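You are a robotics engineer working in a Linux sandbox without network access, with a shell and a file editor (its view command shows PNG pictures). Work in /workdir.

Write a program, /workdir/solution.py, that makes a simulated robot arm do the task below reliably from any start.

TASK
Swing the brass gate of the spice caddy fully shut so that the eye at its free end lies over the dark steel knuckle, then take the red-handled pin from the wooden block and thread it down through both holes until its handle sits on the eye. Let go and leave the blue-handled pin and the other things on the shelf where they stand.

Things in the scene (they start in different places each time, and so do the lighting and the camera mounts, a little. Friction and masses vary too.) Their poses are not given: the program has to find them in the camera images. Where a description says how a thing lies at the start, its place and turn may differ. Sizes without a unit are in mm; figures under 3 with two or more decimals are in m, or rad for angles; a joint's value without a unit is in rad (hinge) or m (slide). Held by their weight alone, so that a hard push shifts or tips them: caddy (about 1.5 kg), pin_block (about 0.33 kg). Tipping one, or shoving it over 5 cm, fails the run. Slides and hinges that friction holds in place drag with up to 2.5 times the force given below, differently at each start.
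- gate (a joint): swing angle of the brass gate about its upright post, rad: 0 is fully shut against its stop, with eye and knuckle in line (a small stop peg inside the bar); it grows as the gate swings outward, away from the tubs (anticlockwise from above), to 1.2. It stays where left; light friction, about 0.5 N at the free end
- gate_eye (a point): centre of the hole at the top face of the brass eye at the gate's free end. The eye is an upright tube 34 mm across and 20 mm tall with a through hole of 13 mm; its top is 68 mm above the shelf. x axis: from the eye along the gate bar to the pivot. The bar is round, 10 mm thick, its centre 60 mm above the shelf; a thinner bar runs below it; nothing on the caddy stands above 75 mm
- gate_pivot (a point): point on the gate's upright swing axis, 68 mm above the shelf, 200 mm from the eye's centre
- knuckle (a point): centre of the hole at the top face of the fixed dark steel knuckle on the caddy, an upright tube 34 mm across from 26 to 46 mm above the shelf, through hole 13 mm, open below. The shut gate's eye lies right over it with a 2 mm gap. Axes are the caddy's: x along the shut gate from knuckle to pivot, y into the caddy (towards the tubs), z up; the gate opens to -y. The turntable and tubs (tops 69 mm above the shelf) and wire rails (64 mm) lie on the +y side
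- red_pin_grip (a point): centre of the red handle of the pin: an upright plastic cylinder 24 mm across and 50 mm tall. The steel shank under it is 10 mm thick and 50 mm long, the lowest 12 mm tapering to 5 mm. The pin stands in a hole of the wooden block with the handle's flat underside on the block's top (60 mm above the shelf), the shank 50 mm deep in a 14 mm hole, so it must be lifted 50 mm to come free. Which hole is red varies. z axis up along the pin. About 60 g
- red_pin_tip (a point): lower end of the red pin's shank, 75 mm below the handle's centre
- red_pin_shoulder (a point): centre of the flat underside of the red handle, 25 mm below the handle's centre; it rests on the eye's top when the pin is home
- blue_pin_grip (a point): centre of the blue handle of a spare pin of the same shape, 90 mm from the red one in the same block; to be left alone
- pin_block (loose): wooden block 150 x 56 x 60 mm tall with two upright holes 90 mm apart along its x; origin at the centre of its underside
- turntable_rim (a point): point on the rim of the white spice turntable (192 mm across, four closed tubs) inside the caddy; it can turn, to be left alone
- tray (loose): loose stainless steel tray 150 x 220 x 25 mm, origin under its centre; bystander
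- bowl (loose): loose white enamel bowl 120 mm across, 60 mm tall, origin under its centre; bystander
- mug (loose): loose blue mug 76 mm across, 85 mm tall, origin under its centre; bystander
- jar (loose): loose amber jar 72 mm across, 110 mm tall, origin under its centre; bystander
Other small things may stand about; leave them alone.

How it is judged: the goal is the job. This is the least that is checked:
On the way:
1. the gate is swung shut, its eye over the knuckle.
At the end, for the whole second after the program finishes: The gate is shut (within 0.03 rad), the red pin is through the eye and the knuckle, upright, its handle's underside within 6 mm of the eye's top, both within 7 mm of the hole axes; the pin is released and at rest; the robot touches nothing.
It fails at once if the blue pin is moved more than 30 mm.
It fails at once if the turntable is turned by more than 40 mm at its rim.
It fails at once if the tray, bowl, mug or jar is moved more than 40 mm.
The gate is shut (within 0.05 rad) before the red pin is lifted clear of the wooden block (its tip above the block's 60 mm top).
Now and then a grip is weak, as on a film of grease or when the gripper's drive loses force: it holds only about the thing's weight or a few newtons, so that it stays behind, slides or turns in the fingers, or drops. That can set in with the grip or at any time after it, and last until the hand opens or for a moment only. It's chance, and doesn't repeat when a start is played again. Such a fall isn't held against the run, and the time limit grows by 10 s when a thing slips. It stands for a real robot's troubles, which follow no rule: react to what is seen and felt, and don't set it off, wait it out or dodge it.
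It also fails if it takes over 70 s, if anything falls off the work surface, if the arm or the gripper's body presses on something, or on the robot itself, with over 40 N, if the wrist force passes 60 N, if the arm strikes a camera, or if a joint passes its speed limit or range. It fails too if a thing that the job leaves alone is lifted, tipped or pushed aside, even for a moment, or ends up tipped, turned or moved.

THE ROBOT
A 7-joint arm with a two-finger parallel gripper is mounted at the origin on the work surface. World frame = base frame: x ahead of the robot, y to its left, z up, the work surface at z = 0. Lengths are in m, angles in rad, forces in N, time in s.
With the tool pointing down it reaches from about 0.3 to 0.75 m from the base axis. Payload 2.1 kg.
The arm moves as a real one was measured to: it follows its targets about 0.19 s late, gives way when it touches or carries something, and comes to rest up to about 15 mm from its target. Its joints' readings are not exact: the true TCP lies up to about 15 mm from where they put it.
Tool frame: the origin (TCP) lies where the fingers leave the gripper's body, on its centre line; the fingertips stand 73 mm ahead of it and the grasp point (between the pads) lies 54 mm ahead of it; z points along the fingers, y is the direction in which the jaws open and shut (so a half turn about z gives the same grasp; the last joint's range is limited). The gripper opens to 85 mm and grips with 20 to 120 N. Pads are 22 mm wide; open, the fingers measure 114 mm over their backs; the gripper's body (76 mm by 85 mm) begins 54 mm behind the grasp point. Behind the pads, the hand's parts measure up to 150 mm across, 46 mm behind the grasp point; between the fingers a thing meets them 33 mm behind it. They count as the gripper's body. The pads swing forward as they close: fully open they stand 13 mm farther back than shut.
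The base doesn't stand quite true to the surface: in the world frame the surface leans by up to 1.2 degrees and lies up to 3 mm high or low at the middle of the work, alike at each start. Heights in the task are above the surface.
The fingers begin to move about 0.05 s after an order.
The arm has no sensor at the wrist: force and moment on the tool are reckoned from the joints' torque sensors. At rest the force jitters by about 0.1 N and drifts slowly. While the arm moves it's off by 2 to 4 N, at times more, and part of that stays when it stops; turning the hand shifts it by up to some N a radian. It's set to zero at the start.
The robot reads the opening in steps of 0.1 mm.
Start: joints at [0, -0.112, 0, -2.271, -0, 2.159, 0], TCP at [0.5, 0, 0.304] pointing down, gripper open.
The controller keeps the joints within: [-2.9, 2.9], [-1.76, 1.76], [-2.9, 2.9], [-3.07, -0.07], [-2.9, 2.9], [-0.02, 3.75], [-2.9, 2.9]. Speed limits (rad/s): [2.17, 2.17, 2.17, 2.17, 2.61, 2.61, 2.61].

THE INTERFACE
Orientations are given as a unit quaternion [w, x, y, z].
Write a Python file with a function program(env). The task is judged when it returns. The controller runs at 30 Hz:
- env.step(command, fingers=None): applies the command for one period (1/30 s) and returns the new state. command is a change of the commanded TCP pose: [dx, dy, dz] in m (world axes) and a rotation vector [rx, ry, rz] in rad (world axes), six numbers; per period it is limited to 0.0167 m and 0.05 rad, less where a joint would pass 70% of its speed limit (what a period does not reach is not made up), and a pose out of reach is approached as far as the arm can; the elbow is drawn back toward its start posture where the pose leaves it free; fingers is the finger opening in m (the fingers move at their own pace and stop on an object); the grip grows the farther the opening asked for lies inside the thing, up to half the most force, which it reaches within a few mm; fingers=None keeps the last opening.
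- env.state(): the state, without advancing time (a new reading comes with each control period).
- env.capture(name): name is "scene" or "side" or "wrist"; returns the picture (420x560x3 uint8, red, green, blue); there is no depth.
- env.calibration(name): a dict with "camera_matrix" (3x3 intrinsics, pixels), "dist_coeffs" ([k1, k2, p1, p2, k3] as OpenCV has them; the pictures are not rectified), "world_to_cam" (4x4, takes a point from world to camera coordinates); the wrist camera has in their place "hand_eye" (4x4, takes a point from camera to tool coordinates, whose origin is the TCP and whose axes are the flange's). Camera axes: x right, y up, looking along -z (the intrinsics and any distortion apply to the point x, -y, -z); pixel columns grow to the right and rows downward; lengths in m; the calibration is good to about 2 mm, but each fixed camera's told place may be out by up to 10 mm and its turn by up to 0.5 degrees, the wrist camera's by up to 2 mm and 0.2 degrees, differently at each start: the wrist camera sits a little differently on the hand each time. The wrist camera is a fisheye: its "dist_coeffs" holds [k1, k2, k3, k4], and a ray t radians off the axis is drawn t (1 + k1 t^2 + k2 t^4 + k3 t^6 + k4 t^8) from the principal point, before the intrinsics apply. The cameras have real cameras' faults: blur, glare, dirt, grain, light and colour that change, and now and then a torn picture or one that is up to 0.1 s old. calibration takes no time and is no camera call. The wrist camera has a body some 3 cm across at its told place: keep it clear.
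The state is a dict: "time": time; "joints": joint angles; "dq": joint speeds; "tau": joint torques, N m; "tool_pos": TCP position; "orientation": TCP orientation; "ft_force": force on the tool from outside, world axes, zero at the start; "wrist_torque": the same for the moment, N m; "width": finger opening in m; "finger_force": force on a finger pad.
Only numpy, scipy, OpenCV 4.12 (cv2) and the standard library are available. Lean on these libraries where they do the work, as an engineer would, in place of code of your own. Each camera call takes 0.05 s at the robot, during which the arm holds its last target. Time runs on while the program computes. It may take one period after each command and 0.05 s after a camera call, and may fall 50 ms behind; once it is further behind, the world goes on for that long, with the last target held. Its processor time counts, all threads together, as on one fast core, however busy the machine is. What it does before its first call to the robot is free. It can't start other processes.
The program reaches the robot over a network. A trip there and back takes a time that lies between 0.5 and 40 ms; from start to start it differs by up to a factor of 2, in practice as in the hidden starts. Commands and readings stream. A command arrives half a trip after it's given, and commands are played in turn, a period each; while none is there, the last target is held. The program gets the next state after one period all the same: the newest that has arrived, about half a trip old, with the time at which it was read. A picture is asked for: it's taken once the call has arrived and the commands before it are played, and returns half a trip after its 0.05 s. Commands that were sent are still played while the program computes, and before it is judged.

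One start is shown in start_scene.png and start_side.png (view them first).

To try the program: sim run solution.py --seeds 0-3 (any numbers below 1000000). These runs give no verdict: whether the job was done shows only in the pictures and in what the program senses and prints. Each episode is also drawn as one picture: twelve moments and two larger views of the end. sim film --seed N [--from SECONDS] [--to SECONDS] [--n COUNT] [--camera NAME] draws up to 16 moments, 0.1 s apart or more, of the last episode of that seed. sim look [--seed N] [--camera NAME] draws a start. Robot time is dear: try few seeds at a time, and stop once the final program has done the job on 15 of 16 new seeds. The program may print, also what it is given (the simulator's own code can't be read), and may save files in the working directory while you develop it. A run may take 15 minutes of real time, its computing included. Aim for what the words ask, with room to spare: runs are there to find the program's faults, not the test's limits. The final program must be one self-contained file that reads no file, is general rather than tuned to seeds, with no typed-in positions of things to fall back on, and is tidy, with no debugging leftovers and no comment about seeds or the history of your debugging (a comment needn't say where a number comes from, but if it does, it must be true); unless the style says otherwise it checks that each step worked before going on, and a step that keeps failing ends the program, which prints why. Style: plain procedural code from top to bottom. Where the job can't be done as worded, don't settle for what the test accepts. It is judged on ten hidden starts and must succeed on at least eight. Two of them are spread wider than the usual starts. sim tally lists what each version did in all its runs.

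View /workdir/start_scene.png

View /workdir/start_side.png

```bash
cd /workdir; ls -la; sim --help; sim run --help; sim look --help; sim film --help; nproc; python -V
```

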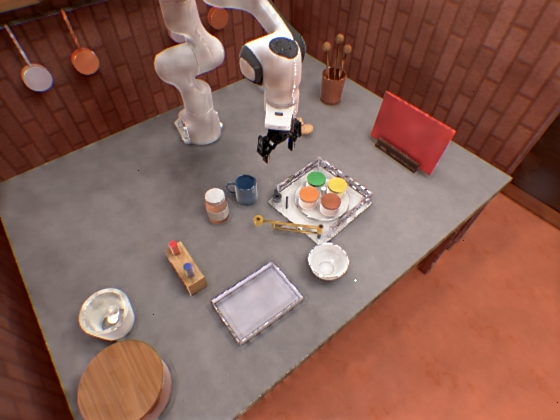

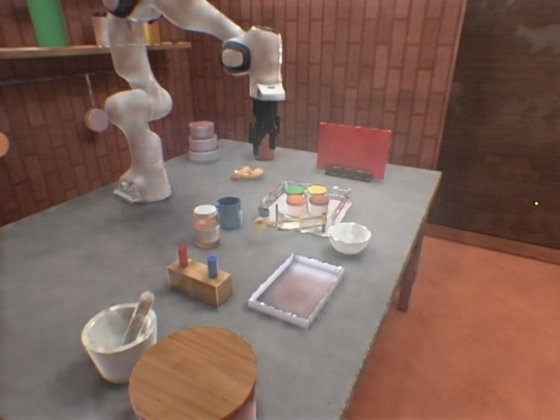

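```text
total 564
drwxr-xr-x  3 agent agent   4096 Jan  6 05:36 .
drwxr-xr-x 23 root  root    4096 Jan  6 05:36 ..
drwxr-xr-x  2 agent agent   4096 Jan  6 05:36 pics
-rw-r--r--  1 agent agent 291013 Jan  1  1970 start_scene.png
-rw-r--r--  1 agent agent 267832 Jan  1  1970 start_side.png
usage: sim [-h] {run,look,film,tally} ...

positional arguments:
  {run,look,film,tally}

options:
  -h, --help            show this help message and exit
usage: sim run [-h] [--seeds SEEDS] [--film] program

positional arguments:
  program

options:
  -h, --help     show this help message and exit
  --seeds SEEDS
  --film
usage: sim look [-h] [--seed SEED] [--camera CAMERA]

options:
  -h, --help       show this help message and exit
  --seed SEED
  --camera CAMERA
usage: sim film [-h] [--seed SEED] [--from START] [--to STOP] [--n N]
                [--camera CAMERA]

options:
  -h, --help       show this help message and exit
  --seed SEED
  --from START
  --to STOP
  --n N
  --camera CAMERA
4
Python 3.13.15
```

```bash
cd /workdir; ls -la . pics; for s in 0 1 2 3 4 5; do sim look --seed $s; done; sim look --seed 0 --camera wrist; ls pics; sim tally; python -c "import matplotlib; print(matplotlib.__version__)"
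```

```text
.:
total 564
drwxr-xr-x  3 agent agent   4096 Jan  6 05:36 .
drwxr-xr-x 23 root  root    4096 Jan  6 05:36 ..
drwxr-xr-x  2 agent agent   4096 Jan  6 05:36 pics
-rw-r--r--  1 agent agent 291013 Jan  1  1970 start_scene.png
-rw-r--r--  1 agent agent 267832 Jan  1  1970 start_side.png

pics:
total 8
drwxr-xr-x 2 agent agent 4096 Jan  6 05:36 .
drwxr-xr-x 3 agent agent 4096 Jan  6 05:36 ..
picture: /workdir/pics/look_1.png
picture: /workdir/pics/look_2.png
picture: /workdir/pics/look_3.png
picture: /workdir/pics/look_4.png
picture: /workdir/pics/look_5.png
picture: /workdir/pics/look_6.png
picture: /workdir/pics/look_7.png
look_1.png
look_2.png
look_3.png
look_4.png
look_5.png
look_6.png
look_7.png
no runs yet
Traceback (most recent call last):
  File "<string>", line 1, in <module>
    import matplotlib; print(matplotlib.__version__)
    ^^^^^^^^^^^^^^^^^
ModuleNotFoundError: No module named 'matplotlib'
```

```bash
cd /workdir; python -c "
import cv2,numpy as np
im=[cv2.imread(f'pics/look_{i}.png') for i in range(1,8)]
print([i.shape for i in im])
cv2.imwrite('m.png',np.vstack([np.hstack(im[:3]),np.hstack(im[3:6])]))"
```

View /workdir/m.png

View /workdir/pics/look_7.png

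```text
[(420, 560, 3), (420, 560, 3), (420, 560, 3), (420, 560, 3), (420, 560, 3), (420, 560, 3), (420, 560, 3)]
```

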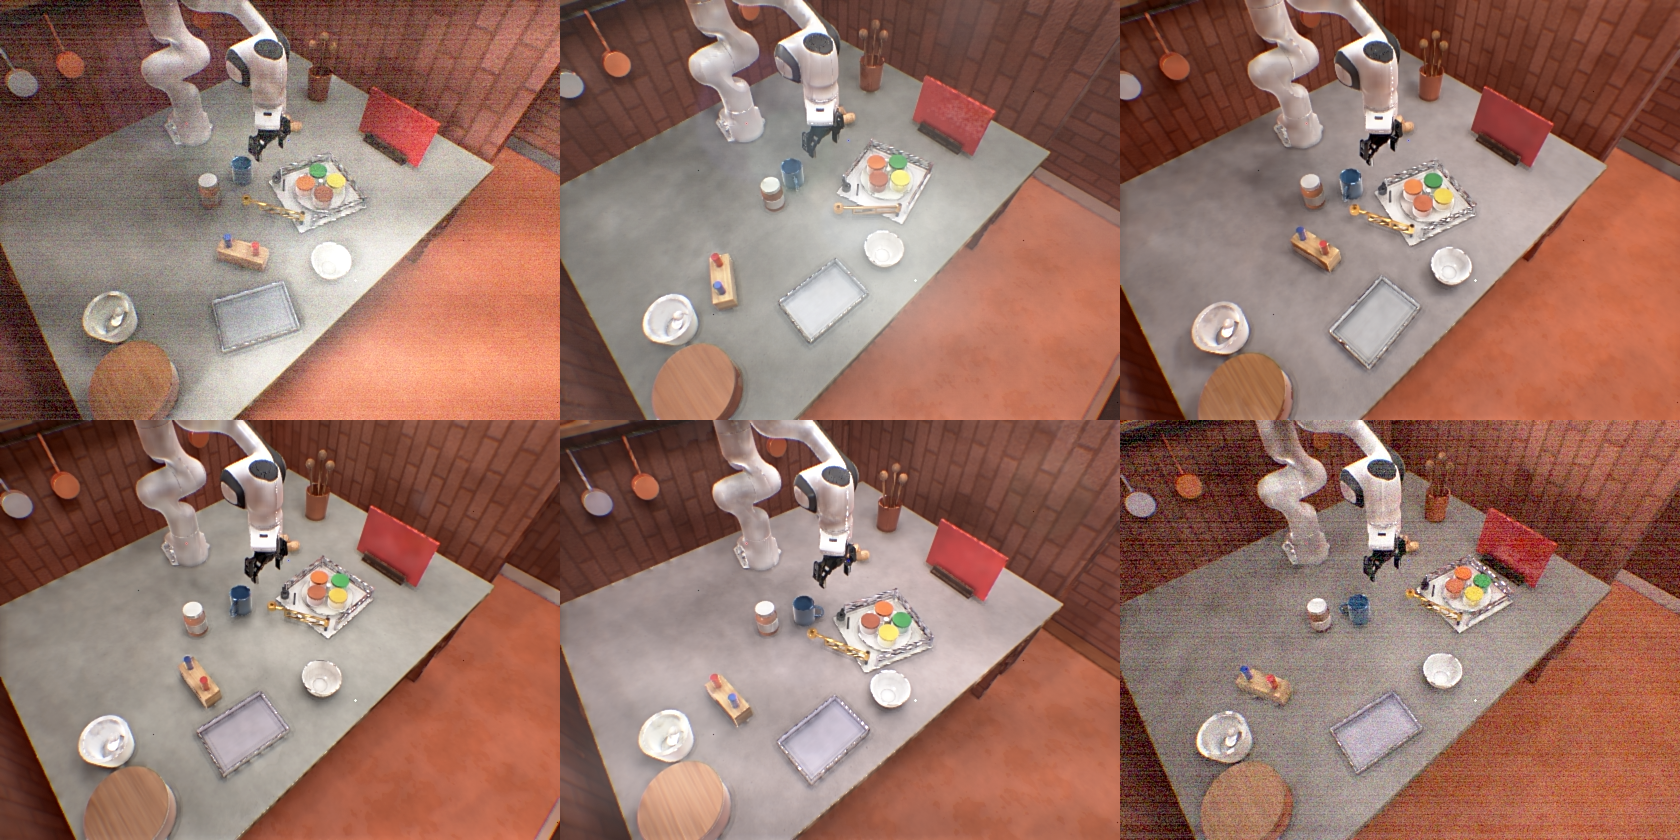

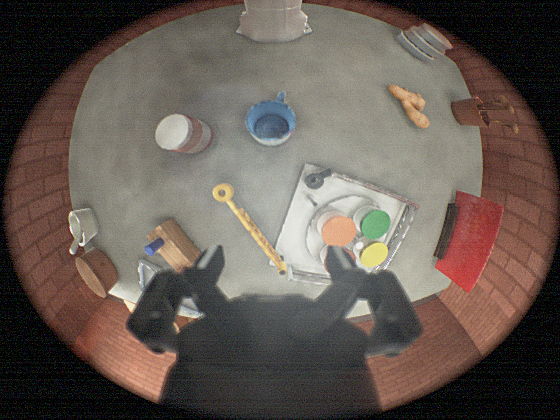

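```bash
cd /workdir; mkdir -p d; cat > probe.py <<'E'
import numpy as np, cv2, pickle, time
from scipy.spatial.transform import Rotation as Rot
np.set_printoptions(precision=4,suppress=True,linewidth=150)
def program(env):
    for n in ('scene','side','wrist'): print(n, env.calibration(n))
    print(env.state())
E
sim run probe.py --seeds 0
```

```text
seed 0: ran (1.3 s)
  peaks (forces smoothed over 0.04 s; joint_speed as a share of its limit): {'wrist_N': 0.03, 'joint_speed': 0.0}
  printed:
    scene {'camera_matrix': array([[344.4525,   0.    , 272.1237],
           [  0.    , 343.56  , 211.4688],
           [  0.    ,   0.    ,   1.    ]]), 'dist_coeffs': array([-0.0514,  0.0538, -0.0002,  0.0007, -0.0175]), 'world_to_cam': array([[ 0.6621,  0.7493, -0.0076, -0.3364],
           [-0.5959,  0.5326,  0.6011,  0.3209],
           [ 0.4545, -0.3935,  0.7991, -1.4824],
           [ 0.    ,  0.    ,  0.    ,  1.    ]])}
    side {'camera_matrix': array([[381.5233,   0.    , 279.5   ],
           [  0.    , 381.5233, 209.5   ],
           [  0.    ,   0.    ,   1.    ]]), 'dist_coeffs': array([-0.05,  0.06,  0.  ,  0.  ,  0.  ]), 'world_to_cam': array([[ 0.8919,  0.4516, -0.0222, -0.4912],
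           [-0.1827,  0.4048,  0.896 ,  0.0545],
           [ 0.4136, -0.7951,  0.4436, -1.4659],
           [ 0.    ,  0.    ,  0.    ,  1.    ]])}
    wrist {'camera_matrix': array([[189.9567,   0.    , 279.7683],
           [  0.    , 169.0617, 212.7958],
           [  0.    ,   0.    ,   1.    ]]), 'dist_coeffs': array([-0.0148, -0.0311,  0.0097, -0.001 ]), 'hand_eye': array([[ 0.0006, -0.9487, -0.3162, -0.0808],
           [-1.    , -0.0004, -0.0007, -0.0045],
           [ 0.0005,  0.3162, -0.9487, -0.0691],
           [ 0.    ,  0.    ,  0.    ,  1.    ]])}
    {'time': 0.0, 'joints': array([-0.    , -0.1122,  0.0001, -2.2699, -0.    ,  2.1594,  0.0001]), 'dq': array([-0.0018, -0.0005, -0.0019,  0.0001,  0.0008,  0.0027,  0.    ]), 'tau': array([  0.3691, -25.9307,   0.2944,  22.1726,   0.5815,   2.355 ,  -0.0318]), 'tool_pos': array([0.5004, 0.    , 0.3047]), 'orientation': array([ 0.    ,  1.    , -0.    ,  0.0009]), 'ft_force': array([0., 0., 0.]), 'wrist_torque': array([-0.0016, -0.001 , -0.0024]), 'finger_force': 0.0, 'width': 0.085386}
1 run
```

```bash
cd /workdir; for s in $(seq 0 23); do f=$(sim look --seed $s --camera wrist | cut -d' ' -f2); cp $f d/look_w$s.png; f=$(sim look --seed $s | cut -d' ' -f2); cp $f d/look_s$s.png; done; python -c "
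import cv2,numpy as np
im=[cv2.imread(f'd/look_s{i}.png')[90:370,100:440] for i in range(24)]
cv2.imwrite('m.png',np.vstack([np.hstack(im[i:i+6]) for i in range(0,24,6)]))
im=[cv2.imread(f'd/look_w{i}.png')[20:340,50:510] for i in range(12)]
cv2.imwrite('m2.png',np.vstack([np.hstack(im[i:i+4]) for i in range(0,12,4)]))"
```

View /workdir/m.png

View /workdir/m2.png

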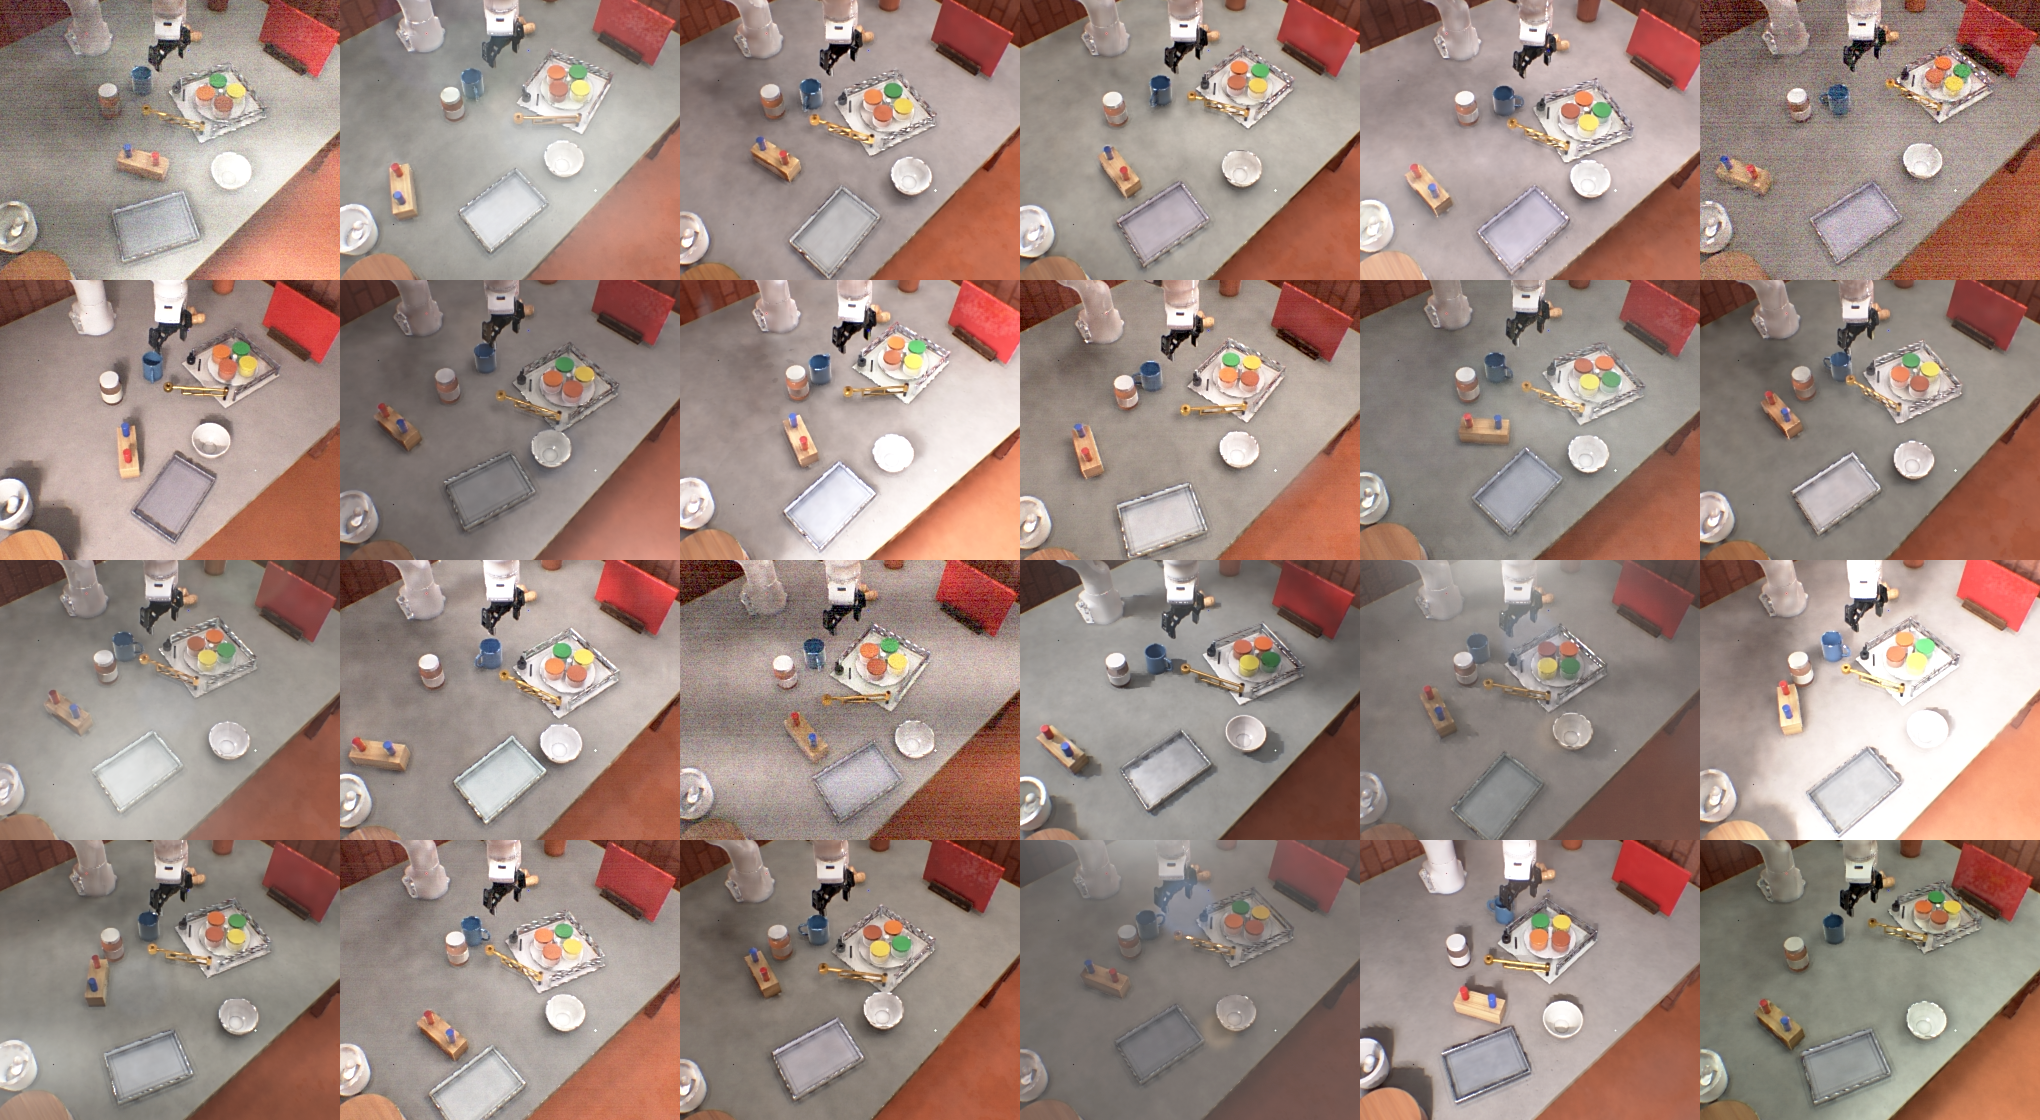

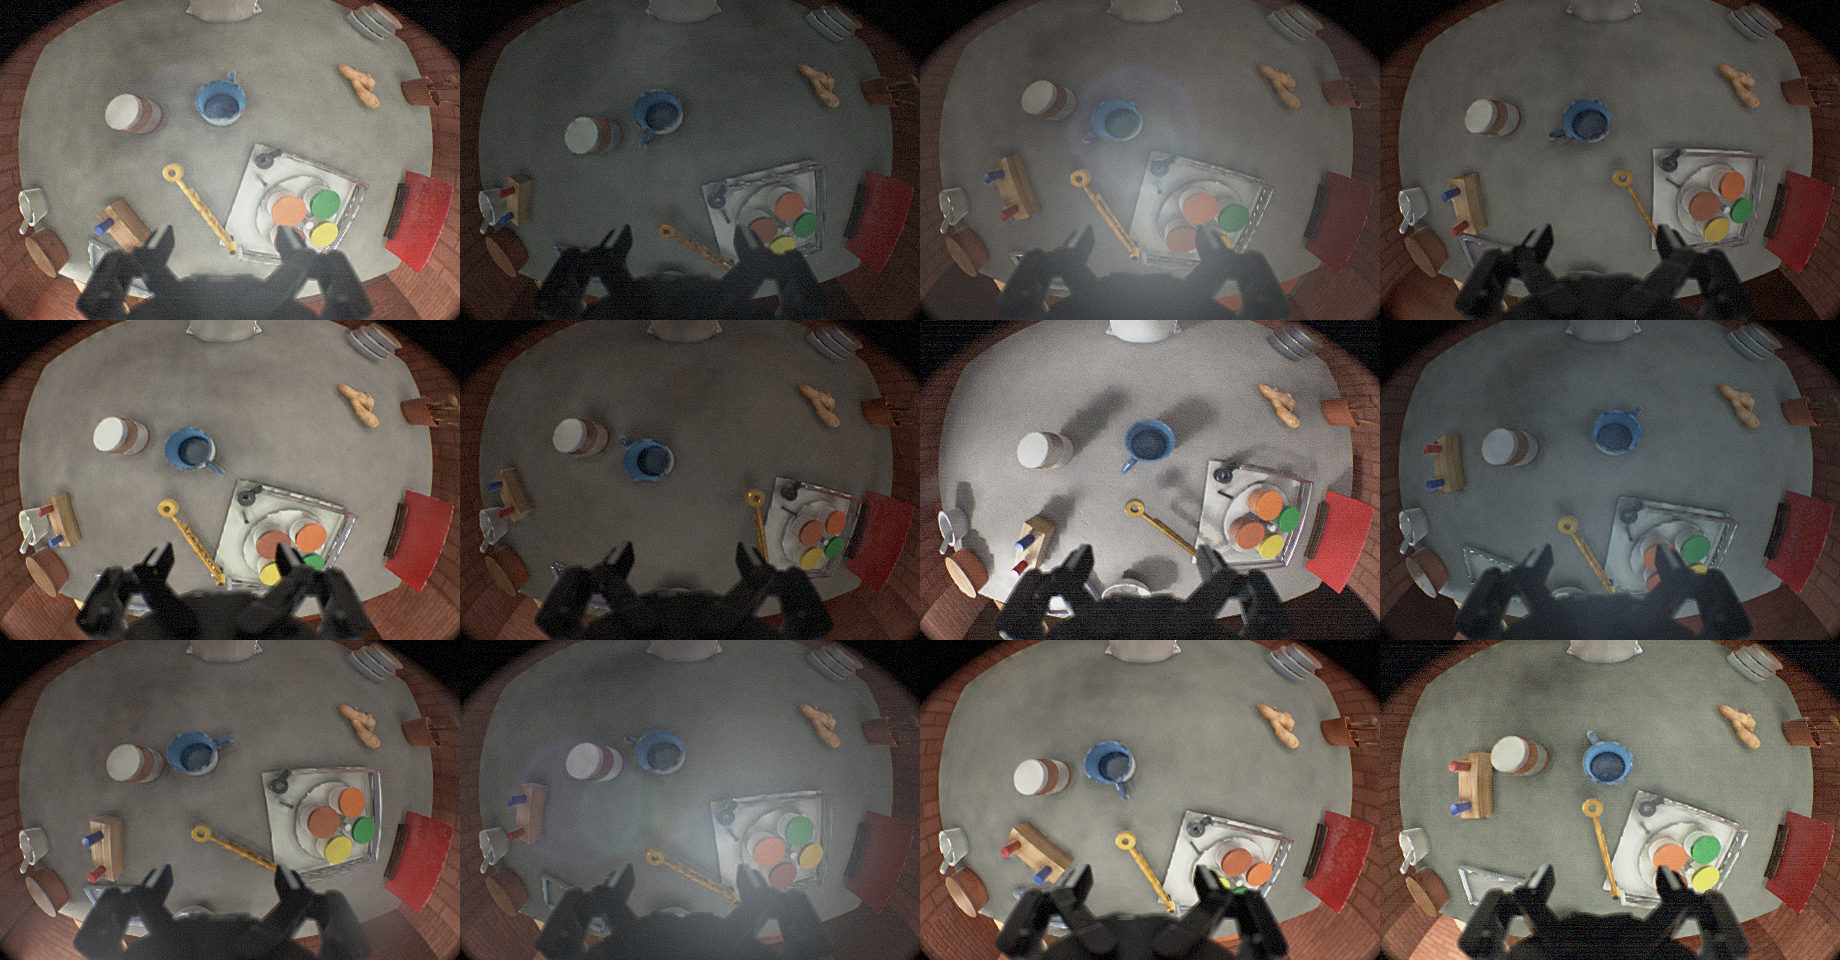

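```bash
cd /workdir; cat > probe.py <<'E'
import numpy as np, cv2, pickle, time
from scipy.spatial.transform import Rotation as Rot
np.set_printoptions(precision=4,suppress=True,linewidth=150)
def program(env):
    cal={n:env.calibration(n) for n in ('scene','side','wrist')}
    s=env.state(); cmd=np.array([.5,0,.304]); shots=[]; log=[]
    def shot(names=('wrist',)):
        for n in names: shots.append((n,env.state(),env.capture(n)))
    shot(('scene','side','wrist'))
    for tgt,f in (([.56,-.22,.30],.085),([.62,-.02,.28],0),([.62,.10,.28],0),([.58,.06,.21],0)):
        tgt=np.array(tgt); n=int(30*(0.5+np.linalg.norm(tgt-cmd)/.3)); a=cmd.copy()
        for i in range(n+30):
            u=min(1,(i+1)/n); p=a+(tgt-a)*(3*u*u-2*u**3)
            s=env.step(np.r_[p-cmd,0,0,0],f); cmd=p; log.append((cmd,s))
            if i in(n+5,n+10,n+15,n+29): print(i-n,(s['tool_pos']-cmd)*1000,s['orientation'],s['ft_force'],s['width'])
        shot(('wrist','wrist','wrist'))
    for ax in (1,0,2):
      for i in range(40):
        d=np.zeros(6); d[ax]=.0007*(1 if i<20 else -1); cmd=cmd+d[:3]; s=env.step(d); log.append((cmd,s))
        if i%5==4: print(ax,cmd*1000,s['tool_pos']*1000,s['ft_force'])
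    pickle.dump((cal,shots,log),open('d/probe_%d.pkl'%(abs(cal['scene']['world_to_cam'][0,3])*1e6),'wb'))
E
sim run probe.py --seeds 1; sim run probe.py --seeds 9|head -50; sim run probe.py --seeds 5|head -3; ls -tr d/*.pkl
```

```text
seed 1: ran (14.46 s)
  peaks (forces smoothed over 0.04 s; joint_speed as a share of its limit): {'wrist_N': 1.27, 'joint_speed': 0.21}
  printed:
    5 [-2.8054 -1.9     0.361 ] [ 0.0131  0.9999 -0.0046  0.0083] [0.5694 1.1728 0.2868] 0.08504400000000001
    10 [-0.3309 -2.0902 -0.2333] [ 0.0132  0.9999 -0.0034  0.0075] [-0.8261  1.0252 -0.3553] 0.08504400000000001
    15 [ 0.6017 -0.3552  0.1902] [ 0.0126  0.9999 -0.0018  0.0077] [-0.3095  0.9735  0.8436] 0.08504400000000001
    29 [ 0.6763 -0.4473  0.1283] [ 0.0109  0.9999 -0.0019  0.0083] [-0.5922  1.1462  0.0643] 0.08504400000000001
    5 [-3.8409  2.9077  1.7926] [-0.0072  0.9999  0.007   0.0029] [-0.4878  1.2131 -0.209 ] 0.0
    10 [-2.6082  2.3586  1.3379] [-0.0071  1.      0.0061  0.0031] [-0.1606  1.3831 -0.787 ] 0.0
    15 [-2.3428  1.85    1.5983] [-0.0071  1.      0.0057  0.0034] [-0.9834  1.5826 -1.1134] 0.0
    29 [-2.315   0.8516  1.6727] [-0.0069  1.      0.0049  0.0035] [-0.7489  1.5972 -0.754 ] 0.0
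    5 [-2.7329  1.9751  1.7527] [-0.0082  0.9999  0.0068  0.0055] [ 0.3995  1.3087 -0.488 ] 0.0
    10 [-1.9703  1.4159  1.4381] [-0.0081  0.9999  0.0058  0.0055] [-1.3787  1.4866 -0.6547] 0.0
    15 [-1.6059  0.2021  1.4403] [-0.0078  0.9999  0.0049  0.0057] [-1.1029  1.5632 -0.4614] 0.0
    29 [-1.3736 -0.9107  1.4424] [-0.007   1.      0.004   0.0058] [ 0.6912  2.1639 -0.1505] 0.0
    5 [ 5.9065  1.4634 -2.5555] [ 0.001   1.     -0.0059 -0.0071] [1.0143 1.3544 0.7499] 0.0
    10 [ 5.6187  1.2357 -2.6792] [ 0.0009  1.     -0.0057 -0.0067] [0.81   1.1603 1.2841] 0.0
    15 [ 5.872   1.2542 -1.4109] [ 0.0008  1.     -0.0057 -0.0057] [-0.066   1.2219  0.562 ] 0.0
    29 [ 5.9762  1.2968 -0.9771] [ 0.0008  1.     -0.0055 -0.0053] [-0.2706  1.1157  0.6901] 0.0
    1 [580.   63.5 210. ] [585.9547  61.3036 209.0004] [-0.1648  1.156   0.6662]
    1 [580.  67. 210.] [585.8952  61.7883 208.9941] [0.4088 0.3496 0.5208]
    1 [580.   70.5 210. ] [585.5912  64.4206 208.9541] [0.5142 0.5622 0.9334]
    1 [580.  74. 210.] [585.2298  67.9398 208.9929] [-1.0094  0.1274  0.9761]
    1 [580.   70.5 210. ] [584.8668  70.8867 208.9826] [-0.7493 -0.2107 -1.1962]
    1 [580.  67. 210.] [584.8795  70.8958 209.0091] [ 0.1795 -0.3493 -0.3991]
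    1 [580.   63.5 210. ] [585.0926  68.977  208.9538] [ 0.8935  0.727  -0.6905]
    1 [580.  60. 210.] [585.4547  65.889  208.9519] [1.5103 2.0554 0.6029]
    0 [583.5  60.  210. ] [585.7816  62.9393 208.9522] [ 0.9293  1.4861 -0.4539]
    0 [587.  60. 210.] [585.9061  61.6582 208.9416] [ 1.443   0.9649 -0.1862]
    0 [590.5  60.  210. ] [586.0668  61.5717 209.1008] [1.566  1.5407 0.0414]
    0 [594.  60. 210.] [587.4976  61.5033 210.5921] [ 0.8247  0.9439 -1.6035]
    0 [590.5  60.  210. ] [589.5101  61.3911 212.692 ] [ 0.3885 -0.4093 -0.8695]
    0 [587.  60. 210.] [589.6699  61.3383 212.8388] [ 0.6794 -0.0658 -0.7317]
    0 [583.5  60.  210. ] [589.6424  61.3496 212.8247] [ 0.8785  0.0384 -0.5595]
    0 [580.  60. 210.] [588.7014  61.2275 211.8171] [ 0.2331 -0.1606 -0.9254]
    2 [580.   60.  213.5] [586.8737  61.1018 209.8707] [ 1.1964 -0.252   0.0714]
    2 [580.  60. 217.] [586.8661  61.0559 210.6162] [ 1.1935 -0.1355 -0.3285]
    2 [580.   60.  220.5] [587.5325  61.1533 213.9081] [0.4266 0.5493 0.7806]
    2 [580.  60. 224.] [588.2686  61.1696 217.6168] [0.0896 1.0848 0.7348]
    2 [580.   60.  220.5] [588.8653  61.2631 220.7261] [-0.4119  2.2796  1.1867]
    2 [580.  60. 217.] [588.368   61.1709 220.4688] [-0.6589  1.9816  0.3783]
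    2 [580.   60.  213.5] [586.3872  60.997  218.3002] [1.4126 1.067  0.5326]
    2 [580.  60. 210.] [584.4766  60.8084 216.2506] [0.7565 0.4215 0.6255]
seed 1 drawn, picture: /workdir/pics/film_2_1.png
1 run
seed 9: ran (14.69 s)
  peaks (forces smoothed over 0.04 s; joint_speed as a share of its limit): {'wrist_N': 1.27, 'joint_speed': 0.21}
  printed:
    5 [-3.1909 -1.4097  0.5349] [ 0.0131  0.9999 -0.0047  0.0085] [-0.6105 -0.0961 -1.5781] 0.08504400000000001
    10 [-0.5081 -2.3246 -0.2538] [ 0.0133  0.9999 -0.0036  0.0075] [-1.1347 -0.6254 -1.8486] 0.08504400000000001
    15 [ 0.5369 -0.4523  0.1624] [ 0.0127  0.9999 -0.0019  0.0077] [-1.8022 -0.8718 -1.6788] 0.08504400000000001
    29 [ 0.6903 -0.454   0.1409] [ 0.011   0.9999 -0.002   0.0083] [-2.1334 -0.4923 -2.3766] 0.08504400000000001
    5 [-4.1095  2.547   1.9113] [-0.0072  0.9999  0.007   0.0029] [ 0.3914  2.0771 -2.2522] 0.0
    10 [-2.6724  2.4446  1.3234] [-0.0072  1.      0.0062  0.0031] [-0.6383  0.0686 -1.9012] 0.0
    15 [-2.3613  1.8522  1.6136] [-0.007   1.      0.0057  0.0034] [-1.5933  1.1945 -1.2088] 0.0
    29 [-2.2761  0.9301  1.7466] [-0.0068  1.      0.005   0.0036] [-0.9989  0.5124 -0.2946] 0.0
    5 [-2.836   1.6698  1.7949] [-0.0082  0.9999  0.0069  0.0054] [ 0.9452 -1.0145 -2.3306] 0.0
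    10 [-2.0505  1.5467  1.4274] [-0.0081  0.9999  0.006   0.0055] [-0.1904 -1.8509 -2.0277] 0.0
    15 [-1.6198  0.2189  1.434 ] [-0.0079  0.9999  0.0049  0.0056] [ 0.0442 -0.3069 -1.9772] 0.0
    29 [-1.3561 -0.9421  1.4531] [-0.007   1.      0.004   0.0058] [-0.6459 -0.757  -1.7415] 0.0
    5 [ 6.1162  1.6612 -2.1973] [ 0.0009  1.     -0.0059 -0.007 ] [-0.6425 -1.0503 -2.5648] 0.0
    10 [ 5.5629  1.2582 -2.8451] [ 0.0009  1.     -0.0057 -0.0069] [-1.2524 -0.8943 -1.7887] 0.0
    15 [ 5.8575  1.3038 -1.4771] [ 0.0008  1.     -0.0056 -0.0057] [-1.6884  0.528  -1.5395] 0.0
    29 [ 5.9558  1.3235 -0.9966] [ 0.0008  1.     -0.0055 -0.0053] [-0.6203  0.4384 -1.6404] 0.0
    1 [580.   63.5 210. ] [585.9744  61.2945 209.0123] [-0.544   0.3524 -1.4788]
    1 [580.  67. 210.] [585.9193  61.6514 208.9832] [-0.8716 -0.4409 -0.9962]
    1 [580.   70.5 210. ] [585.6704  64.0588 209.0163] [-0.2782 -0.9098 -0.2486]
    1 [580.  74. 210.] [585.2711  67.5793 208.9755] [-0.8468 -0.2421 -3.2127]
    1 [580.   70.5 210. ] [584.907   70.6966 208.9941] [-0.2757 -0.8101 -1.0196]
    1 [580.  67. 210.] [584.865   70.9617 209.0027] [-0.1901 -1.0008 -1.6747]
    1 [580.   63.5 210. ] [585.0762  69.2389 208.9966] [-0.5675  0.1683 -1.9884]
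    1 [580.  60. 210.] [585.4373  66.1438 208.9921] [-0.3828  0.4912 -1.4268]
    0 [583.5  60.  210. ] [585.7524  63.1836 208.9768] [-0.7323  0.3633 -0.5203]
    0 [587.  60. 210.] [585.9176  61.7103 208.9726] [-0.3297  0.6072 -1.4124]
    0 [590.5  60.  210. ] [586.0481  61.5951 209.0597] [-0.7221  0.3868 -1.1568]
    0 [594.  60. 210.] [587.3139  61.5183 210.386 ] [-0.4065  0.2382 -1.6629]
    0 [590.5  60.  210. ] [589.4003  61.4002 212.566 ] [-0.8463 -0.9634 -1.651 ]
    0 [587.  60. 210.] [589.6563  61.3104 212.7975] [-0.7746 -1.0397 -2.08  ]
    0 [583.5  60.  210. ] [589.6483  61.3508 212.7958] [-1.0678 -1.1804 -2.2869]
    0 [580.  60. 210.] [588.8572  61.2728 211.9705] [-0.0592 -1.7234 -2.2706]
    2 [580.   60.  213.5] [587.0219  61.0678 210.0261] [ 0.6198 -0.0442 -0.4672]
    2 [580.  60. 217.] [586.8212  61.0227 210.3561] [ 0.3829  0.2638 -0.8894]
    2 [580.   60.  220.5] [587.4764  61.1208 213.5632] [-0.7353 -1.933  -1.3256]
    2 [580.  60. 224.] [588.2314  61.2121 217.3136] [ 0.0852 -0.9475 -1.2904]
    2 [580.   60.  220.5] [588.8443  61.2578 220.5181] [-0.9301 -1.5639 -2.0212]
    2 [580.  60. 217.] [588.509   61.1716 220.614 ] [-0.1043 -1.9794 -1.54  ]
    2 [580.   60.  213.5] [586.6123  61.0035 218.5483] [-0.389  -2.3219 -1.2854]
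    2 [580.  60. 210.] [584.6678  60.7688 216.4766] [-1.7509 -1.201  -1.5791]
seed 9 drawn, picture: /workdir/pics/film_3_9.png
1 run
seed 5: ran (14.57 s)
  peaks (forces smoothed over 0.04 s; joint_speed as a share of its limit): {'wrist_N': 1.27, 'joint_speed': 0.21}
  printed:
d/probe_366354.pkl
d/probe_368230.pkl
d/probe_339969.pkl
```

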